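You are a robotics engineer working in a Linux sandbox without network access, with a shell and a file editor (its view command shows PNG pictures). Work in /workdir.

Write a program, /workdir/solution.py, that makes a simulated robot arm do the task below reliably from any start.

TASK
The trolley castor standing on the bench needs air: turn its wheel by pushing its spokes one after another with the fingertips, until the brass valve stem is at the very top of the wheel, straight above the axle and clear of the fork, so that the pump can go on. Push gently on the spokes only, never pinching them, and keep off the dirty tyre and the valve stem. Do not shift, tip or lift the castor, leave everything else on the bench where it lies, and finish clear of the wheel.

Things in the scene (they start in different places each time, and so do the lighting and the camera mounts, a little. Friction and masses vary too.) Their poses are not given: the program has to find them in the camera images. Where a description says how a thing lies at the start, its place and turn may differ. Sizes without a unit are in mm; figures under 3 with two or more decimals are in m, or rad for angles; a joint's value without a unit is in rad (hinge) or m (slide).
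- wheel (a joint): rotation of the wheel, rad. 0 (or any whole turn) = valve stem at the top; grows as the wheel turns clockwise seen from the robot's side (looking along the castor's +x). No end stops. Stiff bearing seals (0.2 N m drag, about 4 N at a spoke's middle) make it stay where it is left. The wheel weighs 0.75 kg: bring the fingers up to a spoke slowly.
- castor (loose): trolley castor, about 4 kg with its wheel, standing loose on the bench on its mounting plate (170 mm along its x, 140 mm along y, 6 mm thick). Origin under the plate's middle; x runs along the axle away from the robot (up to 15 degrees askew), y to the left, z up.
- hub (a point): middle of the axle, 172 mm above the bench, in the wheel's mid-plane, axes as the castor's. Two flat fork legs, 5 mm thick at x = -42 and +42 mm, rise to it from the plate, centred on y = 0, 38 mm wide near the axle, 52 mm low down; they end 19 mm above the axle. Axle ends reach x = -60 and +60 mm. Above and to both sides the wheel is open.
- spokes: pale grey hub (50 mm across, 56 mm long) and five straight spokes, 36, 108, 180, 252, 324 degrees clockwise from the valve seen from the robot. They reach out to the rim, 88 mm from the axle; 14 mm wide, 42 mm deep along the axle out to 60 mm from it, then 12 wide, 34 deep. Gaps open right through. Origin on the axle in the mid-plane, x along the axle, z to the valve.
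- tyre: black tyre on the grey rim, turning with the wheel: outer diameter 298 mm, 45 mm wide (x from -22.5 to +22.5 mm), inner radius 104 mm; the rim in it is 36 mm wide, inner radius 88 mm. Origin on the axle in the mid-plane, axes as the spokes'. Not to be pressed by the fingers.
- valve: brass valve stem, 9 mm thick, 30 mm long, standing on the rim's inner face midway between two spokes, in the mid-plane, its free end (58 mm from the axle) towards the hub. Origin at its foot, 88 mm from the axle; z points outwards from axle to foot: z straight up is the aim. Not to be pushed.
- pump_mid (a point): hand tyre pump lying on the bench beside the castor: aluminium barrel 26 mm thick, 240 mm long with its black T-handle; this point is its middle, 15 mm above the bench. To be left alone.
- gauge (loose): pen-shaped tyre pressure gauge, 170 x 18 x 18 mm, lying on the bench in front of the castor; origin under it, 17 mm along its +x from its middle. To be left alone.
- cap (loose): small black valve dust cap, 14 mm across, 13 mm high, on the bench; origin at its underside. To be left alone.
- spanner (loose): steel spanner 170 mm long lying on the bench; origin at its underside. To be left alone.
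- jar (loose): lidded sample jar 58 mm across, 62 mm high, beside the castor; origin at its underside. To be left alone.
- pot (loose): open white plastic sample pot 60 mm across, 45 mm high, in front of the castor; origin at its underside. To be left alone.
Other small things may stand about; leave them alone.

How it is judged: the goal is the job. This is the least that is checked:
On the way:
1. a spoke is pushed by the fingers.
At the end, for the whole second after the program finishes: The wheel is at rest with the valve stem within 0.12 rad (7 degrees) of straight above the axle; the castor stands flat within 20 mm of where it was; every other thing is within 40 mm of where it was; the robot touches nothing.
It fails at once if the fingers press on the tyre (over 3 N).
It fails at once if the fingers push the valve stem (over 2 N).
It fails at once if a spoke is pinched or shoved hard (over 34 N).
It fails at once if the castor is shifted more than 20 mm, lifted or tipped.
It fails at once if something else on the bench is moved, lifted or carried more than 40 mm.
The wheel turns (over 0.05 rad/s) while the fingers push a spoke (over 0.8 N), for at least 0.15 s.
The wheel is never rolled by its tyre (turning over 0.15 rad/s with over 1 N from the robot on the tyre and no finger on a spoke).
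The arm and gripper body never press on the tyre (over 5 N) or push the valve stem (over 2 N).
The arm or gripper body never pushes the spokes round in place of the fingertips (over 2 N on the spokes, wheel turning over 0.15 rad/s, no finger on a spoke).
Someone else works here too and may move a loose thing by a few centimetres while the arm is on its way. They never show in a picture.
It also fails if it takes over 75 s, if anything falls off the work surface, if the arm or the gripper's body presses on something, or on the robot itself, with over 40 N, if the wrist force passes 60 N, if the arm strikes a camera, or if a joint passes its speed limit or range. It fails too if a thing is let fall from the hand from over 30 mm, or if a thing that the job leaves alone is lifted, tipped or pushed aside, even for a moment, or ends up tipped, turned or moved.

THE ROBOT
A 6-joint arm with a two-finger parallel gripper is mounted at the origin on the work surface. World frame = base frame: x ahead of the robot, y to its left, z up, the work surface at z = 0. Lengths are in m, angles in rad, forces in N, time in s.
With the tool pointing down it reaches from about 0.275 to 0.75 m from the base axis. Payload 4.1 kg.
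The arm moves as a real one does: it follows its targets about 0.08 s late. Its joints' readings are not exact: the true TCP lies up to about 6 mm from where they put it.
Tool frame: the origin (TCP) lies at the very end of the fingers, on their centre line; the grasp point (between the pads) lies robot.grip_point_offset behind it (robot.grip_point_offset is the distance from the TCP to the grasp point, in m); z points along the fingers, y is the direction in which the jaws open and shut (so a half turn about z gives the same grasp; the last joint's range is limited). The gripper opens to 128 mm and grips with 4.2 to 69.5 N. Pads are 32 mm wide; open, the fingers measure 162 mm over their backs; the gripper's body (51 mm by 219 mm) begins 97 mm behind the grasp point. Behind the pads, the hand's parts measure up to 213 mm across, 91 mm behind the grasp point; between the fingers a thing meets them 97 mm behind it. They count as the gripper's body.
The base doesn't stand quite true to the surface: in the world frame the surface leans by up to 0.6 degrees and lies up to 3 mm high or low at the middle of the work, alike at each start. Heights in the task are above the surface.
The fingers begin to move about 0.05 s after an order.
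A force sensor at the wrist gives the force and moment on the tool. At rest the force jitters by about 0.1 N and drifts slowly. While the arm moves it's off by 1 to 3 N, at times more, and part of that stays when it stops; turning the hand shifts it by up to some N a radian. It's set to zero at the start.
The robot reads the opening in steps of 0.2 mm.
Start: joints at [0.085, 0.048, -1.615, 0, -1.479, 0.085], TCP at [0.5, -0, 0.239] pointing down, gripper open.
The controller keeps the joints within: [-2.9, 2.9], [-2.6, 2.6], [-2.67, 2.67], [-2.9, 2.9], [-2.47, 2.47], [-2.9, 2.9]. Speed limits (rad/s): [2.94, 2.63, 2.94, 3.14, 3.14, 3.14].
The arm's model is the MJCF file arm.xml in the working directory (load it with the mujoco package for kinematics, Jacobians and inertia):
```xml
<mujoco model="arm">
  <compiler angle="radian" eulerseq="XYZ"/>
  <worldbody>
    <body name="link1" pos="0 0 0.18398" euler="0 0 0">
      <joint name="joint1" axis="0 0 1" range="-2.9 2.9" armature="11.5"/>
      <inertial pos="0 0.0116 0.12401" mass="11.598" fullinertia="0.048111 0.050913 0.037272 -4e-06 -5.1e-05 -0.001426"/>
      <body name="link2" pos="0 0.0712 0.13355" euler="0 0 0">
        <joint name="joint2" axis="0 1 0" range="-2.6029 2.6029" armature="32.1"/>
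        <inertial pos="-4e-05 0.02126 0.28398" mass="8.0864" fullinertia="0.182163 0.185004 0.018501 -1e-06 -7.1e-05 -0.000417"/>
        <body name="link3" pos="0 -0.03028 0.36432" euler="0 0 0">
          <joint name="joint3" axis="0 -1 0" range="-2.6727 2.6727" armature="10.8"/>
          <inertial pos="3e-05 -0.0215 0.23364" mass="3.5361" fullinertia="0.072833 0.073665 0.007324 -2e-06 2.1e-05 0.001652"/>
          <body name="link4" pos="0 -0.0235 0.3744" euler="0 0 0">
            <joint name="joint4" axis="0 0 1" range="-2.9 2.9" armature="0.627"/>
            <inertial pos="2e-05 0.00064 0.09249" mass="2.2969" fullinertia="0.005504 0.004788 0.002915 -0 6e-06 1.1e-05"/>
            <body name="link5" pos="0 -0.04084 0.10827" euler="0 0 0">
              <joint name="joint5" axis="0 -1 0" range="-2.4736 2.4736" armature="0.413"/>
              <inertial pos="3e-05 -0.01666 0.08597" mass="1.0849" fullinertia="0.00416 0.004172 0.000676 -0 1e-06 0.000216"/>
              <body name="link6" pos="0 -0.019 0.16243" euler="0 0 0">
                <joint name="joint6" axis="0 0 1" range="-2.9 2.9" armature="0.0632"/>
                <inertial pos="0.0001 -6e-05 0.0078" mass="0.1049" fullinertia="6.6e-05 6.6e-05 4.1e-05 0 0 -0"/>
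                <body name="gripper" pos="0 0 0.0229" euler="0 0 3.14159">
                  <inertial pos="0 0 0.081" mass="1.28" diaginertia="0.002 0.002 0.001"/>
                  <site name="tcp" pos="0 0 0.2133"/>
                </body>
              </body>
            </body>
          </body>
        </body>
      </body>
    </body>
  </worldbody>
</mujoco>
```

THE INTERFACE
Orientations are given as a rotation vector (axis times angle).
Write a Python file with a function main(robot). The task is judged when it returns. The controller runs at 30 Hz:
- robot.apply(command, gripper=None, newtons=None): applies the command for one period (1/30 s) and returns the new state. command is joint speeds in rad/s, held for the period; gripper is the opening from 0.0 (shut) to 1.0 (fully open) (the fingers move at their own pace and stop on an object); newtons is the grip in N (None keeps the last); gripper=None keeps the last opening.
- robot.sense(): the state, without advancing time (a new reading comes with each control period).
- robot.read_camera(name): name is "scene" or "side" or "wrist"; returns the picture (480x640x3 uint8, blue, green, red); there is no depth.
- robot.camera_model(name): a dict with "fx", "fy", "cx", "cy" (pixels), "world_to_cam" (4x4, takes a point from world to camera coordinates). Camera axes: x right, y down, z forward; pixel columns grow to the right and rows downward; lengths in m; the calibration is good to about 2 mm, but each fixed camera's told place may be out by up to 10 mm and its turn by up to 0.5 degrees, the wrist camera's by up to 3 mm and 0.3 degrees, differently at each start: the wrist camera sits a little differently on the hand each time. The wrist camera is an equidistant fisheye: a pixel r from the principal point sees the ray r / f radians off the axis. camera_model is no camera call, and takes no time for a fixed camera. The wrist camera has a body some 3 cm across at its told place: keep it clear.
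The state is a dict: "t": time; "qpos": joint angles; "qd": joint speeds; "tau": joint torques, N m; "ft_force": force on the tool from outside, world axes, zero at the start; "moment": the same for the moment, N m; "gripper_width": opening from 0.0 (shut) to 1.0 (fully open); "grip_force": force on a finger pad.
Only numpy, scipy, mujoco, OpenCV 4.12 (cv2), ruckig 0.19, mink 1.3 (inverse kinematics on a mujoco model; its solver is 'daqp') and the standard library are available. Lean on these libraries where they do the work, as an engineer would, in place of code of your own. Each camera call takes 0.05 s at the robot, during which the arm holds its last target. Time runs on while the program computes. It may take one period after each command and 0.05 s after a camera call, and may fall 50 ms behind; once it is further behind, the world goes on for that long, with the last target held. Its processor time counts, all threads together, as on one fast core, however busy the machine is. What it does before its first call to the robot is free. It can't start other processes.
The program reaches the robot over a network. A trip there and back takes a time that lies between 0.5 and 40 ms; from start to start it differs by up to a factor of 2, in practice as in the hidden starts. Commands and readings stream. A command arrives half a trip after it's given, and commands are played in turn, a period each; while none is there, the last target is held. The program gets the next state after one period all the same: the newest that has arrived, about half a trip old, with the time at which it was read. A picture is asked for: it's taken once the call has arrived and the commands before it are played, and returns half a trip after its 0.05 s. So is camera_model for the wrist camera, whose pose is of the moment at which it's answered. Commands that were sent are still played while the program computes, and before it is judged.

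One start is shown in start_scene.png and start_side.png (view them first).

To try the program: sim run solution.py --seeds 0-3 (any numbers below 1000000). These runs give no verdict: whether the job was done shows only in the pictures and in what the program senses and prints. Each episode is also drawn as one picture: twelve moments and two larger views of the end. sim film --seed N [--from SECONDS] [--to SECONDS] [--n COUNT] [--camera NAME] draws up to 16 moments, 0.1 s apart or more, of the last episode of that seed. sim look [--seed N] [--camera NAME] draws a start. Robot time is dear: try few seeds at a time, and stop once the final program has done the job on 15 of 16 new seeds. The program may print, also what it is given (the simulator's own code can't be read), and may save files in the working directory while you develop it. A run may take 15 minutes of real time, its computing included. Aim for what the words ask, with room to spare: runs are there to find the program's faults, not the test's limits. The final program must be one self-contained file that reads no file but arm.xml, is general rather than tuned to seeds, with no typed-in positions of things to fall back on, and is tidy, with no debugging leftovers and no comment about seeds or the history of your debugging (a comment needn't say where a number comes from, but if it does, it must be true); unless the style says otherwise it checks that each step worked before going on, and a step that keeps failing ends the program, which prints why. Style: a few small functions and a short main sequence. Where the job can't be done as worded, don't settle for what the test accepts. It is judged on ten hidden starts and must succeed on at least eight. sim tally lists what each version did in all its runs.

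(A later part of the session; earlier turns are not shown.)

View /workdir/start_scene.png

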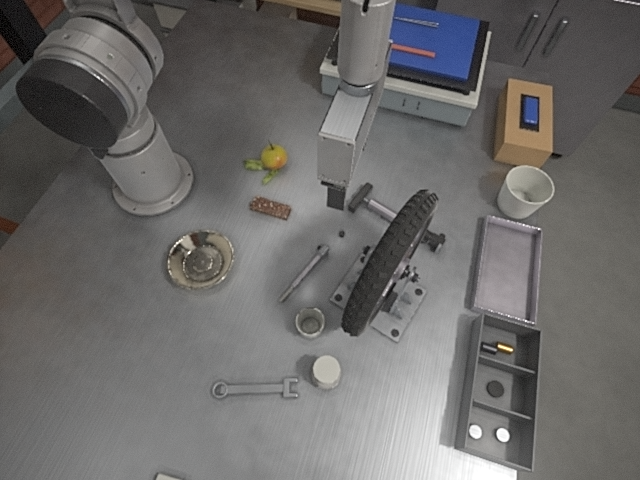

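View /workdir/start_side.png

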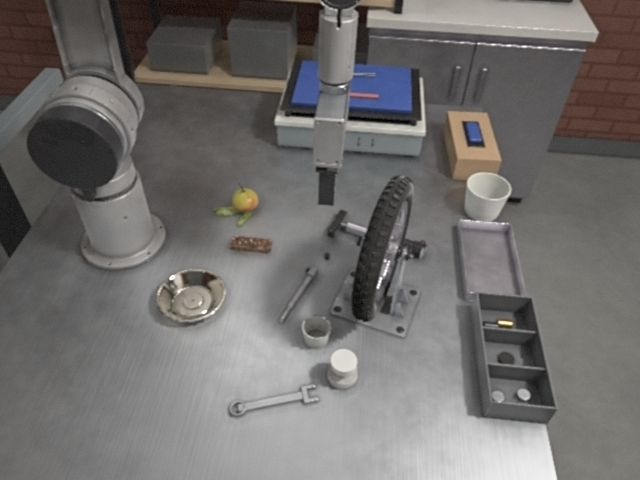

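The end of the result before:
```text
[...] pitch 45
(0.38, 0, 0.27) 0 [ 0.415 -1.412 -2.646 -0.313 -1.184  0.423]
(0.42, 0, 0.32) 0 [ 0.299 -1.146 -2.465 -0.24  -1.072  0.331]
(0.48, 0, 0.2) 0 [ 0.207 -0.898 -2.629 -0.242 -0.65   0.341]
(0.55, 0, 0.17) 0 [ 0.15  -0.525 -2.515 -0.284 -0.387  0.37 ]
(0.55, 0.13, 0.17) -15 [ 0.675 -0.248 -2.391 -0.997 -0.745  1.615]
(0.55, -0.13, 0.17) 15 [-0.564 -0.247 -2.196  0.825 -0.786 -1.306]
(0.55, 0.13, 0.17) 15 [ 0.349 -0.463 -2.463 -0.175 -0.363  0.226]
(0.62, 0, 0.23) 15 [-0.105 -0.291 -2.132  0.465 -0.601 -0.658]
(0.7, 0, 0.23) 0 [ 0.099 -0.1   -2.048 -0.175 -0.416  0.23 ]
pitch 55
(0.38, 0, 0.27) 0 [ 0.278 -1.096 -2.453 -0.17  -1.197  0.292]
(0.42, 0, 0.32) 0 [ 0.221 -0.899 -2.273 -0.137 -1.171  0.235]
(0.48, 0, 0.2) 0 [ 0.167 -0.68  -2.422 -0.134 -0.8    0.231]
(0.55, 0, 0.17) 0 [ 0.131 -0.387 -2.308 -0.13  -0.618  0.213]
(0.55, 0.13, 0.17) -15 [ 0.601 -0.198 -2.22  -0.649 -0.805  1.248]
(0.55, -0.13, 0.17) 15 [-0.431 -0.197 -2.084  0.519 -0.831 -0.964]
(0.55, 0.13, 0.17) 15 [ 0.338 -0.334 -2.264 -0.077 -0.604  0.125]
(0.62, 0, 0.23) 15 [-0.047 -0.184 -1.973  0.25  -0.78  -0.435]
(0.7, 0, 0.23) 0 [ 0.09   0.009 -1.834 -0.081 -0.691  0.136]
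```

```bash
cd /workdir; cat > dev/p1.py <<'E'
import numpy as np, mujoco, mink, ruckig, pickle, time
from scipy.spatial.transform import Rotation as Rot
np.set_printoptions(precision=4,suppress=True)
DT=1/30
M=mujoco.MjModel.from_xml_path('arm.xml'); C=mink.Configuration(M)
TASK=mink.FrameTask('tcp','site',1.,1.); 
def ik(p,R,q):
    C.update(np.array(q)); TASK.set_target(mink.SE3.from_rotation_and_translation(mink.SO3.from_matrix(R),np.array(p)))
    for _ in range(60):
        if np.linalg.norm(TASK.compute_error(C))<1e-5: break
        v=mink.solve_ik(C,[TASK],1.,'daqp',1e-5); C.integrate_inplace(v*min(1,.25/np.abs(v).max()),1.)
    return C.q.copy()
def toolR(pitch,yaw):
    return Rot.from_euler('ZY',[yaw,pitch-np.pi/2]).as_matrix()@np.diag([1.,-1,-1])
def main(robot):
    q=robot.sense()['qpos'].copy(); out=[]
    tag=int(robot.camera_model('scene')['fx']*1000)%100000
    def go(goal,g):
        nonlocal q
        i=ruckig.InputParameter(6); i.current_position=q; i.target_position=goal; i.max_velocity=[1.]*6; i.max_acceleration=[2.5]*6; i.max_jerk=[15.]*6
        tr=ruckig.Trajectory(6); ruckig.Ruckig(6).calculate(i,tr)
        for t in np.arange(DT,tr.duration+DT,DT):
            n=np.array(tr.at_time(min(t,tr.duration))[0]); s=robot.apply((n-q)/DT,g); q=n
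        for _ in range(12): s=robot.apply(np.zeros(6),g)
        print(s['t'],q,s['qpos']-q,s['ft_force'],s['gripper_width'])
        return s
    for p,pit,yaw,g in (((.42,0,.25),60,0,1),((.42,0,.22),47,0,1),((.42,0,.22),47,0,0),((.43,-.09,.2),42,20,0),((.43,.09,.22),48,-20,0),((.42,0,.3),42,0,0)):
        s=go(ik(p,toolR(np.radians(pit),np.radians(yaw)),q),g)
        out.append(dict(s=s,**{c:(robot.read_camera(c),robot.camera_model(c)) for c in ('wrist','scene','side')}))
    pickle.dump(out,open(f'data/a{tag}.pkl','wb')); print(tag)
E
sim run dev/p1.py --seeds 1-3
```

```text
seed 1: ran (14.68 s)
  peaks (forces smoothed over 0.04 s; joint_speed as a share of its limit): {'wrist_N': 4.47, 'joint_speed': 0.4}
  printed:
    1.8333 [ 0.1918 -0.8156 -2.3416 -0.1071 -1.1022  0.2151] [ 0.0002  0.0033  0.0015  0.     -0.     -0.    ] [-0.8362  0.1058  0.6221] 1.0000077821011673
    3.3583 [ 0.2789 -1.1825 -2.6657 -0.2345 -0.9408  0.3463] [ 0.      0.003   0.0009 -0.0001  0.0002  0.    ] [-1.6229  0.1347  0.2268] 1.0000077821011673
    3.9167 [ 0.2789 -1.1825 -2.6657 -0.2345 -0.9408  0.3463] [-0.     -0.0005  0.     -0.0001  0.0002  0.0001] [-1.0064  0.3913  0.2644] 0.494715953307393
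    6.8417 [-0.8104 -0.6511 -2.4231  0.8518 -1.132  -1.4449] [ 0.0021 -0.0042 -0.0003 -0.0002  0.     -0.    ] [-0.8738  0.0624  0.196 ] 0.0035252918287937748
    10.9333 [ 0.8915 -0.6565 -2.4997 -0.7665 -1.1496  1.5137] [-0.0019 -0.0003 -0.0006  0.0001 -0.0002 -0.    ] [-1.4039  0.0858  0.3422] 0.0035252918287937748
    13.225 [ 0.3293 -1.2549 -2.5749 -0.2842 -1.0296  0.3742] [ 0.0014  0.0029 -0.0003 -0.0002 -0.      0.    ] [-0.6929 -0.0563  0.5643] 0.0035252918287937748
    3942
seed 2: ran (14.67 s)
  peaks (forces smoothed over 0.04 s; joint_speed as a share of its limit): {'wrist_N': 4.53, 'joint_speed': 0.4}
  printed:
    1.8333 [ 0.1918 -0.8156 -2.3416 -0.1071 -1.1022  0.2151] [ 0.0002  0.0033  0.0015  0.      0.     -0.    ] [-0.006  -0.2194 -0.0629] 1.0000077821011673
    3.3583 [ 0.2789 -1.1825 -2.6657 -0.2345 -0.9408  0.3463] [ 0.      0.003   0.0009 -0.0001  0.0002 -0.    ] [-0.1981 -0.2975  0.5999] 1.0000077821011673
    3.9167 [ 0.2789 -1.1825 -2.6657 -0.2345 -0.9408  0.3463] [-0.     -0.0005  0.     -0.0001  0.0002  0.    ] [-0.3984 -0.1702  0.3898] 0.494715953307393
    6.8333 [-0.8104 -0.6511 -2.4231  0.8518 -1.132  -1.4449] [ 0.0021 -0.0042 -0.0003 -0.0003  0.0001 -0.    ] [-0.2162  0.0158  0.2413] 0.0035252918287937748
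    10.925 [ 0.8915 -0.6565 -2.4997 -0.7665 -1.1496  1.5137] [-0.0019 -0.0003 -0.0006  0.0001 -0.0002 -0.    ] [-0.2437 -0.2489  0.3418] 0.0035252918287937748
    13.2167 [ 0.3293 -1.2549 -2.5749 -0.2842 -1.0296  0.3742] [ 0.0014  0.0029 -0.0004 -0.0002 -0.     -0.    ] [-0.3839 -0.2954  0.0991] 0.0035252918287937748
    3942
seed 3: ran (14.68 s)
  peaks (forces smoothed over 0.04 s; joint_speed as a share of its limit): {'wrist_N': 4.43, 'joint_speed': 0.4}
  printed:
    1.8333 [ 0.1918 -0.8156 -2.3416 -0.1071 -1.1022  0.2151] [ 0.0002  0.0033  0.0016  0.     -0.     -0.    ] [-0.2612 -0.5324  0.0953] 1.0000077821011673
    3.3583 [ 0.2789 -1.1825 -2.6657 -0.2345 -0.9408  0.3463] [ 0.      0.003   0.0009 -0.0001  0.0002  0.    ] [-0.2501 -0.5422 -0.182 ] 1.0000077821011673
    3.9167 [ 0.2789 -1.1825 -2.6657 -0.2345 -0.9408  0.3463] [-0.     -0.0005  0.0001 -0.0001  0.0002  0.0001] [-0.2377 -0.0553  0.0175] 0.494715953307393
    6.8417 [-0.8104 -0.6511 -2.4231  0.8518 -1.132  -1.4449] [ 0.0021 -0.0042 -0.0003 -0.0003  0.      0.    ] [-0.3522 -0.0185 -0.038 ] 0.0035252918287937748
    10.9333 [ 0.8915 -0.6565 -2.4997 -0.7665 -1.1496  1.5137] [-0.0019 -0.0003 -0.0006  0.0001 -0.0002 -0.    ] [ 0.0149 -0.2181 -0.0098] 0.0035252918287937748
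    13.225 [ 0.3293 -1.2549 -2.5749 -0.2842 -1.0296  0.3742] [ 0.0014  0.0029 -0.0004 -0.0002 -0.0001  0.    ] [-0.4829 -0.0974  0.0841] 0.0035252918287937748
    3942
seed 1 drawn, picture: /workdir/pics/film_4_1.png
seed 2 drawn, picture: /workdir/pics/film_4_2.png
seed 3 drawn, picture: /workdir/pics/film_4_3.png
3 run
```

```bash
cd /workdir; ls data; cat > dev/mont.py <<'E'
import pickle,sys,cv2,numpy as np
o=pickle.load(open(sys.argv[1],'rb')); c=sys.argv[2]
ims=[x[c][0] for x in o]
while len(ims)%3: ims.append(ims[0]*0)
cv2.imwrite('m.png',np.vstack([np.hstack(ims[i:i+3]) for i in range(0,len(ims),3)]))
E
python3 dev/mont.py data/a3942.pkl side; cp m.png m2.png;python3 dev/mont.py data/a3942.pkl wrist
```

View /workdir/m.png

View /workdir/m2.png

```text
a3942.pkl
```

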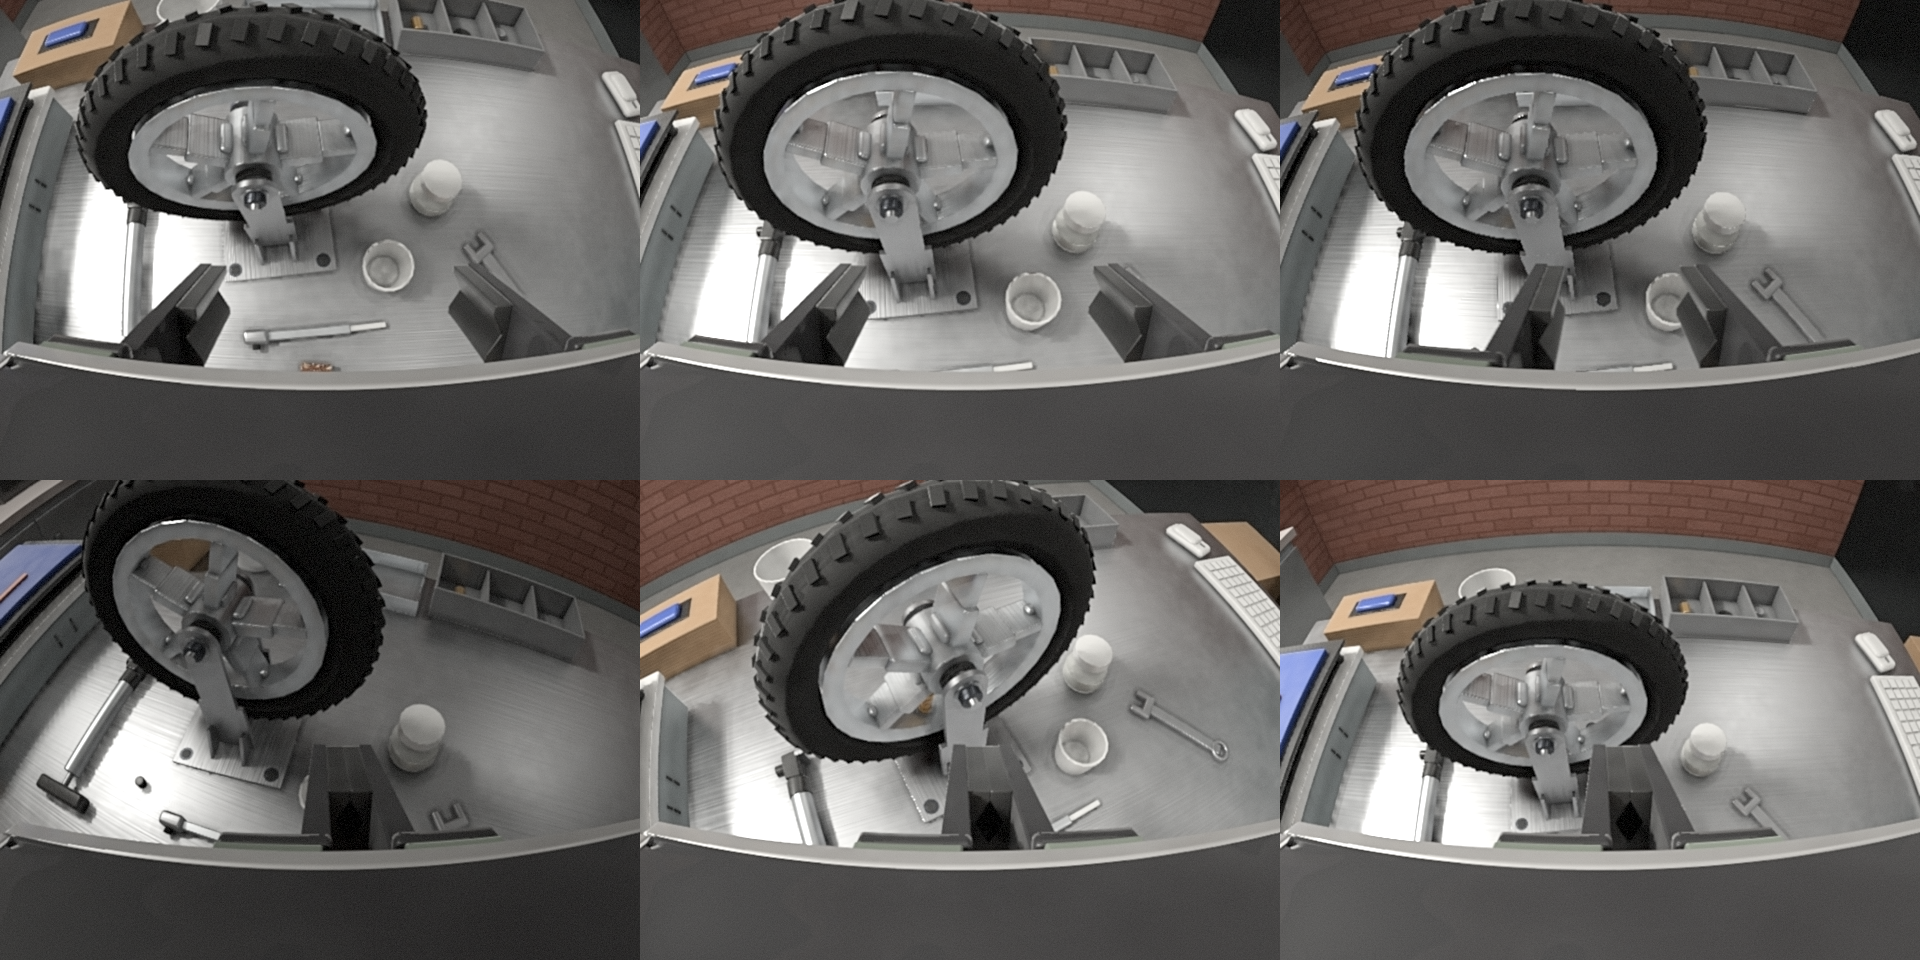

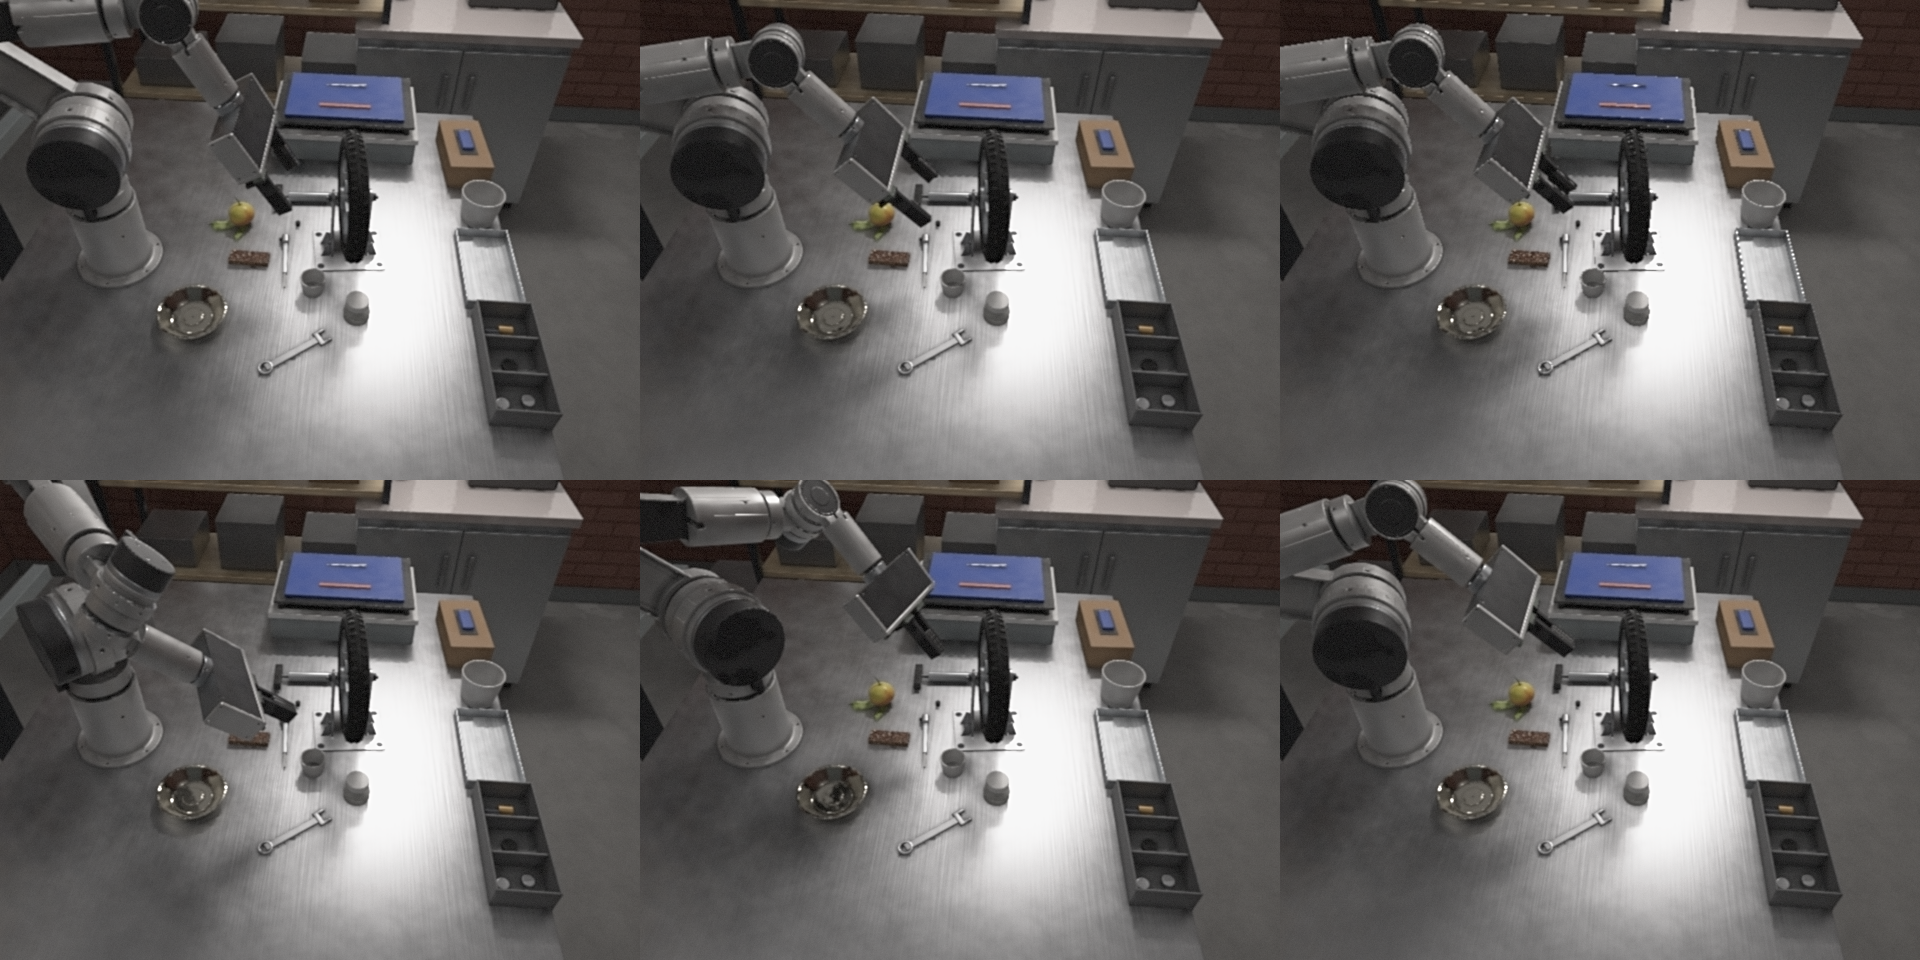

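```bash
cd /workdir; python3 -c "
import pickle,cv2,numpy as np
o=pickle.load(open('data/a3942.pkl','rb'))
def z(i,x,y,w=320,h=240): return cv2.resize(o[i]['wrist'][0][y:y+h,x:x+w],None,fx=3,fy=3,interpolation=cv2.INTER_CUBIC)
f=z(4,190,200); f=(255*(f/255.)**.6).astype('uint8')
cv2.imwrite('m.png',np.vstack([np.hstack([z(1,90,40),z(3,50,10)]),np.hstack([z(4,140,50),f])]))"
```

View /workdir/m.png

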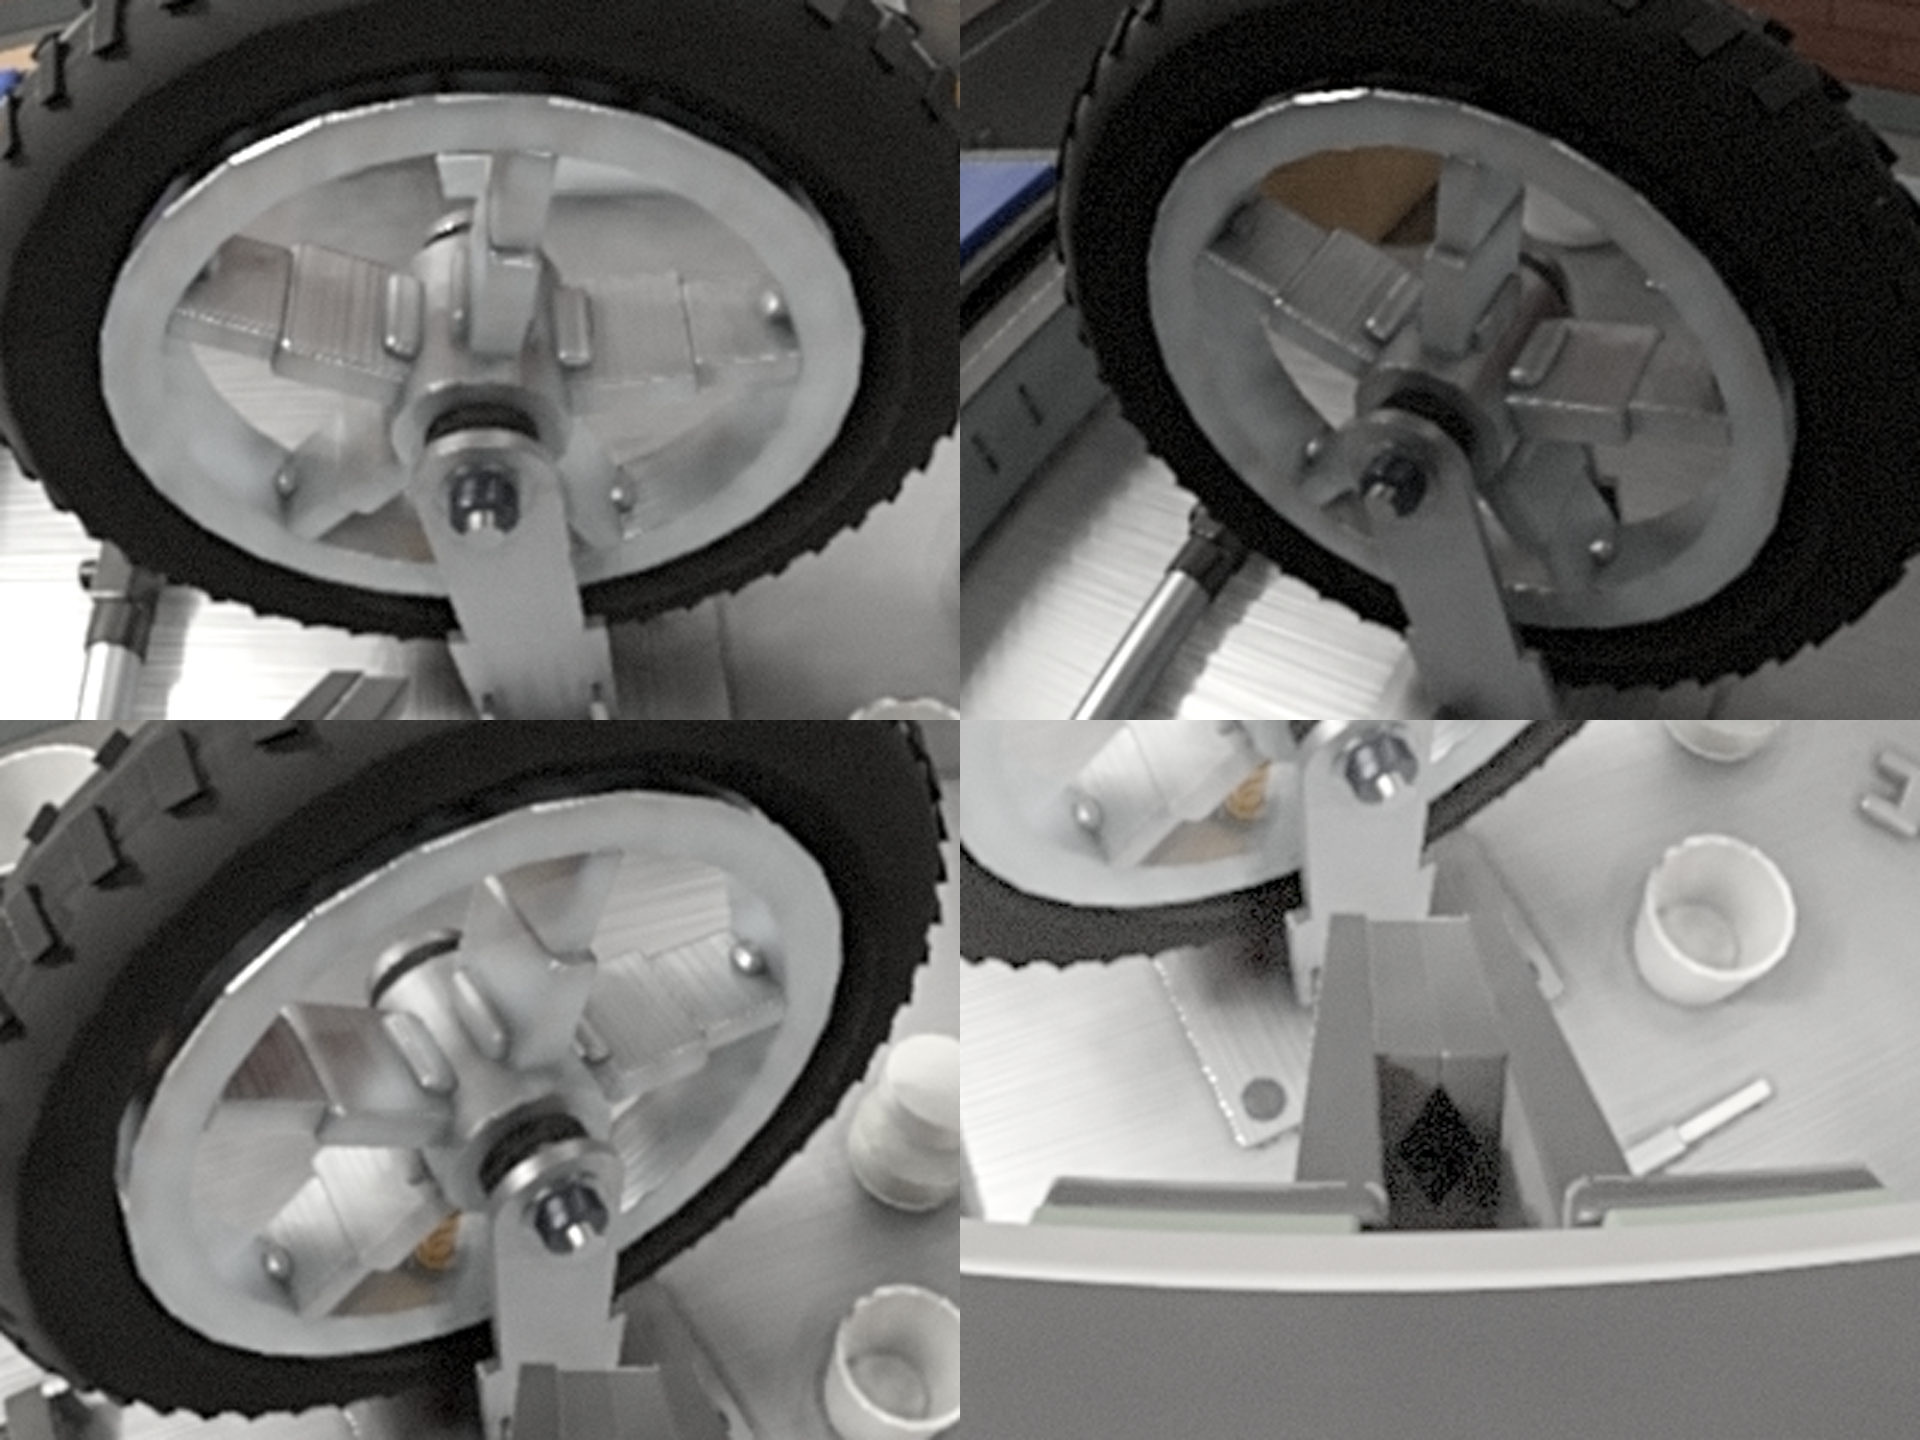

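```bash
cd /workdir; cat > dev/vis.py <<'E'
import numpy as np, cv2, mujoco
from scipy.optimize import least_squares
from scipy.ndimage import map_coordinates
from scipy.spatial.transform import Rotation as Rot
HUB_HEIGHT=.172
RIM_EDGE_X,RIM_EDGE_R=-.018,.104
def on_wheel(x, r, angle):
    """Castor-frame points at depth x, radius r and clockwise angle from the top."""
    x, r, angle = np.broadcast_arrays(x, r, angle)
    return np.stack([x, -r * np.sin(angle), r * np.cos(angle)], -1)
class View:
    def __init__(s,img,model):
        s.img=img; s.m=model; T=np.array(model['world_to_cam']); s.R=T[:3,:3]; s.t=T[:3,3]; s.eye=-s.R.T@s.t
        s.grey=cv2.GaussianBlur(cv2.cvtColor(img,cv2.COLOR_BGR2GRAY).astype('f4'),(0,0),.8)
    def project(s,p):
        c=p@s.R.T+s.t; r=np.hypot(c[...,0],c[...,1])+1e-12; k=np.arctan2(r,c[...,2])/r
        return c[...,:2]*k[...,None]*[s.m['fx'],s.m['fy']]+[s.m['cx'],s.m['cy']]
def sample(im,px): return map_coordinates(im,[px[...,1],px[...,0]],order=1,cval=np.nan)
def to_world(pose,p): return Rot.from_euler('ZY',pose[3:5]).apply(p.reshape(-1,3)).reshape(p.shape)+pose[:3]
def coarse(v):
    g=np.stack(np.meshgrid(np.arange(.48,.78,.006),np.arange(-.2,.2,.006),np.radians([-15,-7.5,0,7.5,15]),indexing='ij'),-1).reshape(-1,3)
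    a=np.linspace(-2.6,2.6,16); im=np.log(cv2.GaussianBlur(v.grey,(0,0),2)+10)
    def ring(r):
        p=on_wheel(-.02,r,a); c,s=np.cos(g[:,2:]),np.sin(g[:,2:])
        w=np.stack([g[:,:1]+c*p[:,0]-s*p[:,1],g[:,1:2]+s*p[:,0]+c*p[:,1],np.broadcast_to(HUB_HEIGHT+p[:,2],(len(g),len(a)))],-1)
        return sample(im,v.project(w))
    sc=np.clip(np.nan_to_num(ring(.095)-ring(.118)),-1,.9).mean(1); b=sc.argmax()
    return np.array([g[b,0],g[b,1],HUB_HEIGHT,g[b,2],0]),sc[b]
ANG=np.radians(np.arange(-160,161,2.5))
def rim_points(v,pose,reach):
    p=v.project(to_world(pose,on_wheel(RIM_EDGE_X,RIM_EDGE_R,ANG))); t=np.gradient(p,axis=0); n=np.c_[t[:,1],-t[:,0]]; n/=np.linalg.norm(n,axis=1)[:,None]
    s=np.arange(-reach,reach+.01,.25); prof=sample(v.grey,p[:,None]+s[:,None]*n[:,None])
    prof=np.nan_to_num(prof); 
    drop=(prof[:,:-8]-prof[:,8:])/np.sqrt(prof[:,8:]+prof[:,:-8]+20); k=drop.argmax(1); i=np.arange(len(k))
    ok=(prof[i,k]>1.6*prof[i,k+8])&(prof[i,k+8]>0)
    return ok,p+s[k+4][:,None]*n,n
def fit(v,pose):
    for reach in (12,6,4):
        ok,e,n=rim_points(v,pose,reach)
        def res(x): return np.r_[((v.project(to_world(x,on_wheel(RIM_EDGE_X,RIM_EDGE_R,ANG[ok])))-e[ok])*n[ok]).sum(1),(x[2]-HUB_HEIGHT)/.005,x[4]/.003]
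        r=least_squares(res,pose,loss='soft_l1',f_scale=.7,x_scale=[.001]*3+[.01]*2); pose=r.x
    return pose,ok,e,n,r.fun[:-2]
if __name__=='__main__':
    import pickle,sys,time
    np.set_printoptions(precision=4,suppress=True)
    ims=[]
    for x in pickle.load(open(sys.argv[1],'rb')):
        t=time.time(); v=View(*x['wrist']); p,sc=coarse(v); t1=time.time(); q,ok,e,n,r=fit(v,p); print(p,sc,q,ok.sum(),r.std(),t1-t,time.time()-t1)
        im=cv2.resize(v.img,None,fx=2,fy=2,interpolation=cv2.INTER_CUBIC)
        for P,c in [(e[ok],(0,0,255))]+[(v.project(to_world(q,on_wheel(X,R,ANG))),(0,255,0)) for X,R in((-.018,.088),(0,.149),(-.028,.025))]:
            for u in P: cv2.circle(im,tuple(np.round(u*2+.5).astype(int)),1,c,-1)
        ims.append(im[:640,120:960])
    cv2.imwrite('m.png',np.vstack([np.hstack(ims[i:i+2]) for i in (0,2,4)]))
E
python3 dev/vis.py data/a3942.pkl
```

View /workdir/m.png

```text
[0.558  0.064  0.172  0.1309 0.    ] 0.9 [ 0.5494  0.0687  0.1796  0.1148 -0.0033] 129 0.5997061473776547 0.062487125396728516 0.02162957191467285
[0.552  0.064  0.172  0.1309 0.    ] 0.9 [ 0.5485  0.0689  0.1792  0.1122 -0.004 ] 129 0.7069513413163149 0.0626990795135498 0.0146484375
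[0.552  0.064  0.172  0.1309 0.    ] 0.9 [ 0.5485  0.0689  0.1784  0.1137 -0.0018] 129 0.5939554483099357 0.04873943328857422 0.014062166213989258
[0.552  0.058  0.172  0.1309 0.    ] 0.9 [ 0.5494  0.063   0.1762  0.1099 -0.0016] 127 0.6185875209313249 0.05181550979614258 0.016529321670532227
[0.552  0.07   0.172  0.1309 0.    ] 0.9 [0.5479 0.0727 0.1766 0.1125 0.0004] 125 0.61613905186873 0.05349373817443848 0.013727426528930664
[0.558  0.07   0.172  0.1309 0.    ] 0.85317653 [ 0.548   0.0687  0.181   0.1129 -0.0019] 119 0.725970265820329 0.04754757881164551 0.01378631591796875
```

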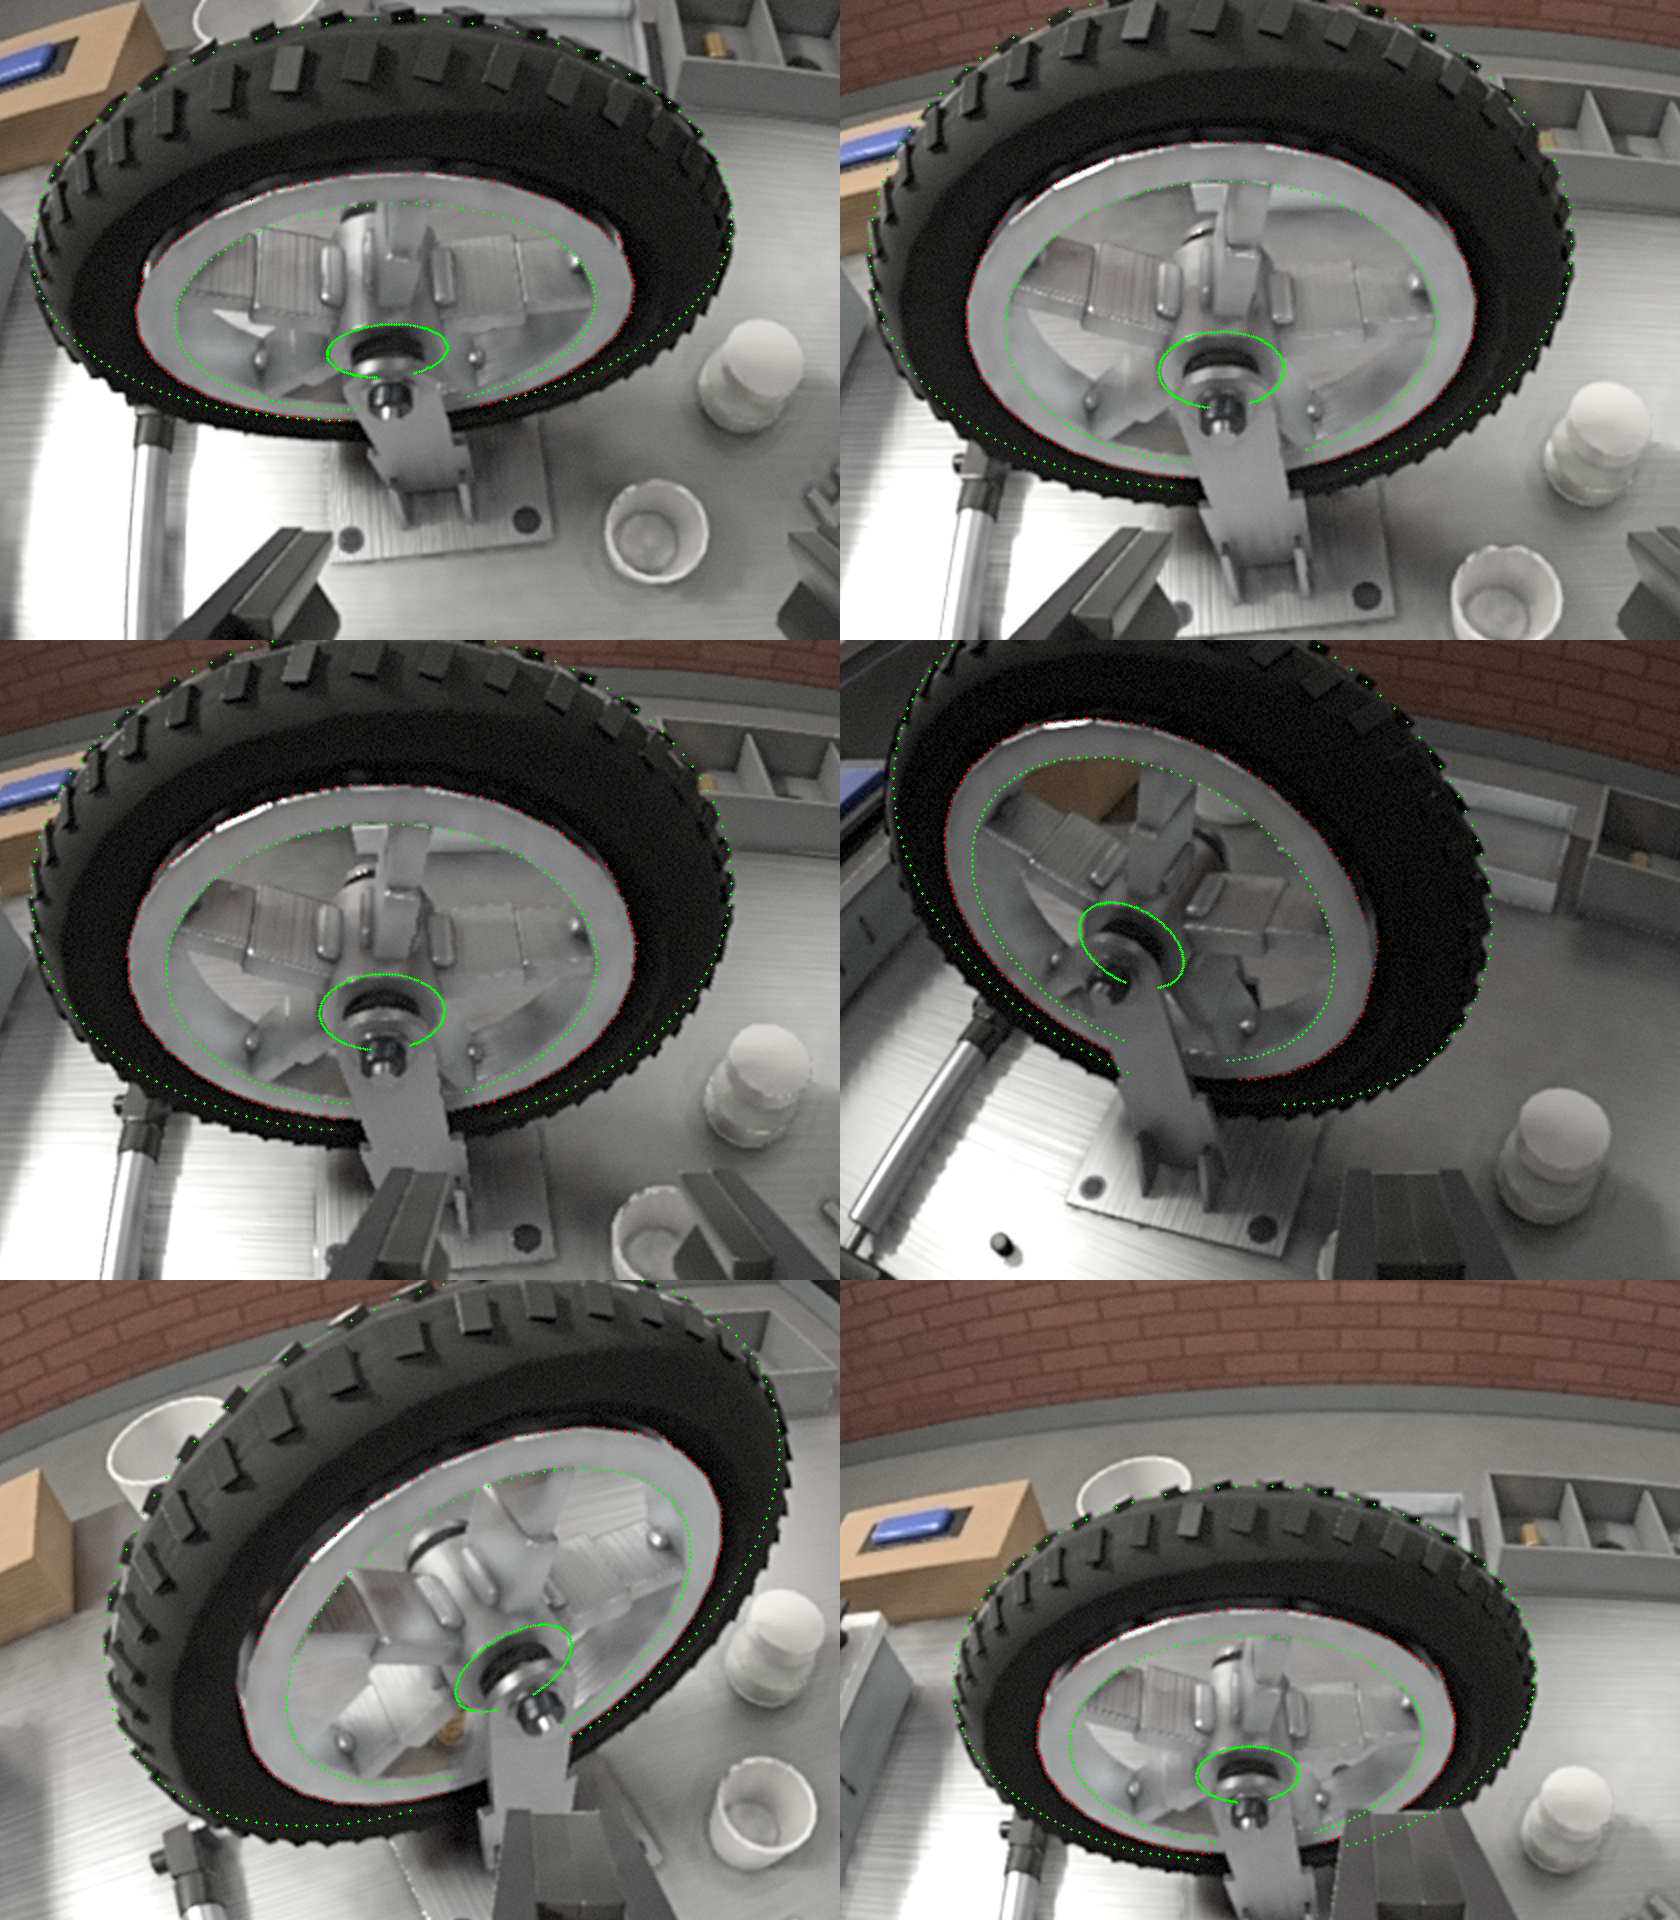

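```bash
cd /workdir; python3 - <<'E'
s=open('dev/p1.py').read(); v=open('dev/vis.py').read().split("if __name__")[0]
s=s.split("    for p,pit,yaw,g in")[0].replace("[1.]*6","[1.2]*3+[1.8]*3").replace("[2.5]*6","[3.]*3+[5.]*3").replace("[15.]*6","[25.]*6").replace("print(s['t'],q,s['qpos']-q,s['ft_force'],s['gripper_width'])","print(s['t'],q)")
s+='''    def shot(s):
        out.append(dict(s=s,wrist=(robot.read_camera('wrist'),robot.camera_model('wrist')))); return View(*out[-1]['wrist'])
    v=shot(go(ik((.42,0,.27),toolR(np.radians(47),0),q),0))
    pose=fit(v,coarse(v)[0])[0]; print(pose)
    C.update(out[0]['s']['qpos']); print(np.linalg.inv(C.get_transform_frame_to_world('tcp','site').as_matrix())@np.linalg.inv(v.m['world_to_cam']))
    for p,pit,yaw in (((-.13,.13,.05),45,-12),((-.13,0,.07),47,0),((-.085,0,.05),45,0),((-.13,-.13,.05),45,12)):
        g=ik(to_world(pose,np.array(p)),toolR(np.radians(pit),pose[3]+np.radians(yaw)),q); g[2]=max(g[2],-2.65)
        shot(go(g,0))
    tag=int(pose[0]*1e5); pickle.dump(out,open(f'data/b{tag}.pkl','wb')); print(tag)
'''
open('dev/p2.py','w').write(v+s)
E
sim run dev/p2.py --seeds 4-9
```

```text
seed 4: ran (9.35 s, 0.08 s of it while the program computed)
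  peaks (forces smoothed over 0.04 s; joint_speed as a share of its limit): {'wrist_N': 2.52, 'joint_speed': 0.57}
  printed:
    1.9333 [ 0.28   -1.1429 -2.5477 -0.2234 -1.0174  0.3261]
    [ 0.6831  0.0668  0.1813  0.1978 -0.0009]
    [[-0.0008 -0.9697 -0.2443  0.076 ]
     [ 1.     -0.0009  0.0002 -0.0124]
     [-0.0004 -0.2443  0.9697 -0.1939]
     [ 0.      0.      0.      1.    ]]
    3.5667 [ 0.6913 -0.4737 -2.399  -0.7653 -0.7206  1.1651]
    5.325 [ 0.1039 -0.5445 -2.2824  0.1047 -0.6581 -0.1517]
    6.375 [ 0.1138 -0.3982 -2.2487  0.1217 -0.5106 -0.1658]
    7.9917 [-0.4822 -0.2213 -2.043   0.763  -0.9185 -1.243 ]
    68310
seed 5: ran (9.46 s, 0.12 s of it while the program computed)
  peaks (forces smoothed over 0.04 s; joint_speed as a share of its limit): {'wrist_N': 2.73, 'joint_speed': 0.57}
  printed:
    1.9333 [ 0.28   -1.1429 -2.5477 -0.2234 -1.0174  0.3261]
    [ 0.6599 -0.0195  0.1835 -0.37   -0.0034]
    [[-0.0008 -0.9697 -0.2443  0.076 ]
     [ 1.     -0.0008  0.0002 -0.0124]
     [-0.0004 -0.2443  0.9697 -0.1939]
     [ 0.      0.      0.      1.    ]]
    4.0083 [ 0.7589  0.0193 -1.9981 -0.8812 -1.1014  1.7494]
    5.425 [ 0.5026 -0.4665 -2.3246 -0.7357 -0.8922  1.2335]
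    6.4833 [ 0.4114 -0.354  -2.3174 -0.8237 -0.746   1.2821]
    8.1 [-0.0317 -0.8153 -2.5129 -0.1472 -0.668   0.2072]
    65988
seed 6: ran (9.55 s, 0.11 s of it while the program computed)
  peaks (forces smoothed over 0.04 s; joint_speed as a share of its limit): {'wrist_N': 2.28, 'joint_speed': 0.57}
  printed:
    1.9333 [ 0.28   -1.1429 -2.5477 -0.2234 -1.0174  0.3261]
    [ 0.6741 -0.0909  0.1844 -0.1933 -0.0003]
    [[-0.0008 -0.9697 -0.2443  0.076 ]
     [ 1.     -0.0008  0.0002 -0.0124]
     [-0.0004 -0.2443  0.9697 -0.1939]
     [ 0.      0.      0.      1.    ]]
    3.7333 [ 0.5631 -0.2929 -2.2732 -0.8722 -0.8626  1.4555]
    5.3167 [ 0.0924 -0.5803 -2.3483 -0.3155 -0.6682  0.4625]
    6.375 [ 0.0573 -0.4315 -2.3242 -0.3687 -0.5084  0.5046]
    8.1917 [-0.5887 -0.4447 -2.2172  0.6092 -0.7791 -0.9154]
    67407
seed 7: ran (9.49 s, 0.09 s of it while the program computed)
  peaks (forces smoothed over 0.04 s; joint_speed as a share of its limit): {'wrist_N': 2.86, 'joint_speed': 0.49}
  printed:
    1.9333 [ 0.28   -1.1429 -2.5477 -0.2234 -1.0174  0.3261]
    [ 0.5857  0.1267  0.1814 -0.2686 -0.0034]
    [[-0.0007 -0.9697 -0.2443  0.076 ]
     [ 1.     -0.0008  0.0002 -0.0124]
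     [-0.0004 -0.2443  0.9697 -0.1939]
     [ 0.      0.      0.      1.    ]]
    4.0417 [ 1.0867  0.0755 -1.941  -0.8381 -1.257   1.8927]
    5.5 [ 0.948  -0.4841 -2.3453 -0.7906 -1.1196  1.5176]
    6.55 [ 0.8345 -0.402  -2.3595 -0.868  -0.974   1.5363]
    8.1417 [ 0.5682 -1.1294 -2.65   -0.5202 -0.9862  0.7806]
    58567
seed 8: ran (9.43 s, 0.07 s of it while the program computed)
  peaks (forces smoothed over 0.04 s; joint_speed as a share of its limit): {'wrist_N': 2.85, 'joint_speed': 0.57}
  printed:
    1.9333 [ 0.28   -1.1429 -2.5477 -0.2234 -1.0174  0.3261]
    [ 0.6785  0.016   0.1826 -0.2675 -0.0014]
    [[-0.0007 -0.9697 -0.2443  0.076 ]
     [ 1.     -0.0008  0.0002 -0.0124]
     [-0.0004 -0.2443  0.9697 -0.1939]
     [ 0.      0.      0.      1.    ]]
    3.95 [ 0.7801 -0.0023 -2.0222 -0.8923 -1.043   1.6989]
    5.3417 [ 0.4882 -0.4525 -2.3133 -0.6968 -0.8165  1.1238]
    6.3917 [ 0.4069 -0.3317 -2.2999 -0.7891 -0.6714  1.1824]
    8.0833 [-0.0679 -0.7009 -2.4402  0.0121 -0.6169 -0.0168]
    67853
seed 9: ran (9.17 s, 0.07 s of it while the program computed)
  peaks (forces smoothed over 0.04 s; joint_speed as a share of its limit): {'wrist_N': 1.96, 'joint_speed': 0.57}
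  printed:
    1.9333 [ 0.28   -1.1429 -2.5477 -0.2234 -1.0174  0.3261]
    [ 0.6451 -0.0274  0.184   0.1494 -0.0062]
    [[-0.0008 -0.9697 -0.2443  0.076 ]
     [ 1.     -0.0008  0.0002 -0.0124]
     [-0.0004 -0.2443  0.9697 -0.1939]
     [ 0.      0.      0.      1.    ]]
    3.425 [ 0.5599 -0.7313 -2.528  -0.6327 -0.768   0.9528]
    5.25 [-0.1889 -0.647  -2.3099  0.3262 -0.7843 -0.4869]
    6.3 [-0.1515 -0.5062 -2.2858  0.363  -0.6314 -0.5135]
    7.825 [-0.7276 -0.1997 -2.0171  0.802  -1.0565 -1.4015]
    64508
seed 4 drawn, picture: /workdir/pics/film_10_4.png
seed 5 drawn, picture: /workdir/pics/film_10_5.png
seed 6 drawn, picture: /workdir/pics/film_10_6.png
seed 7 drawn, picture: /workdir/pics/film_10_7.png
seed 8 drawn, picture: /workdir/pics/film_10_8.png
seed 9 drawn, picture: /workdir/pics/film_10_9.png
6 run
```

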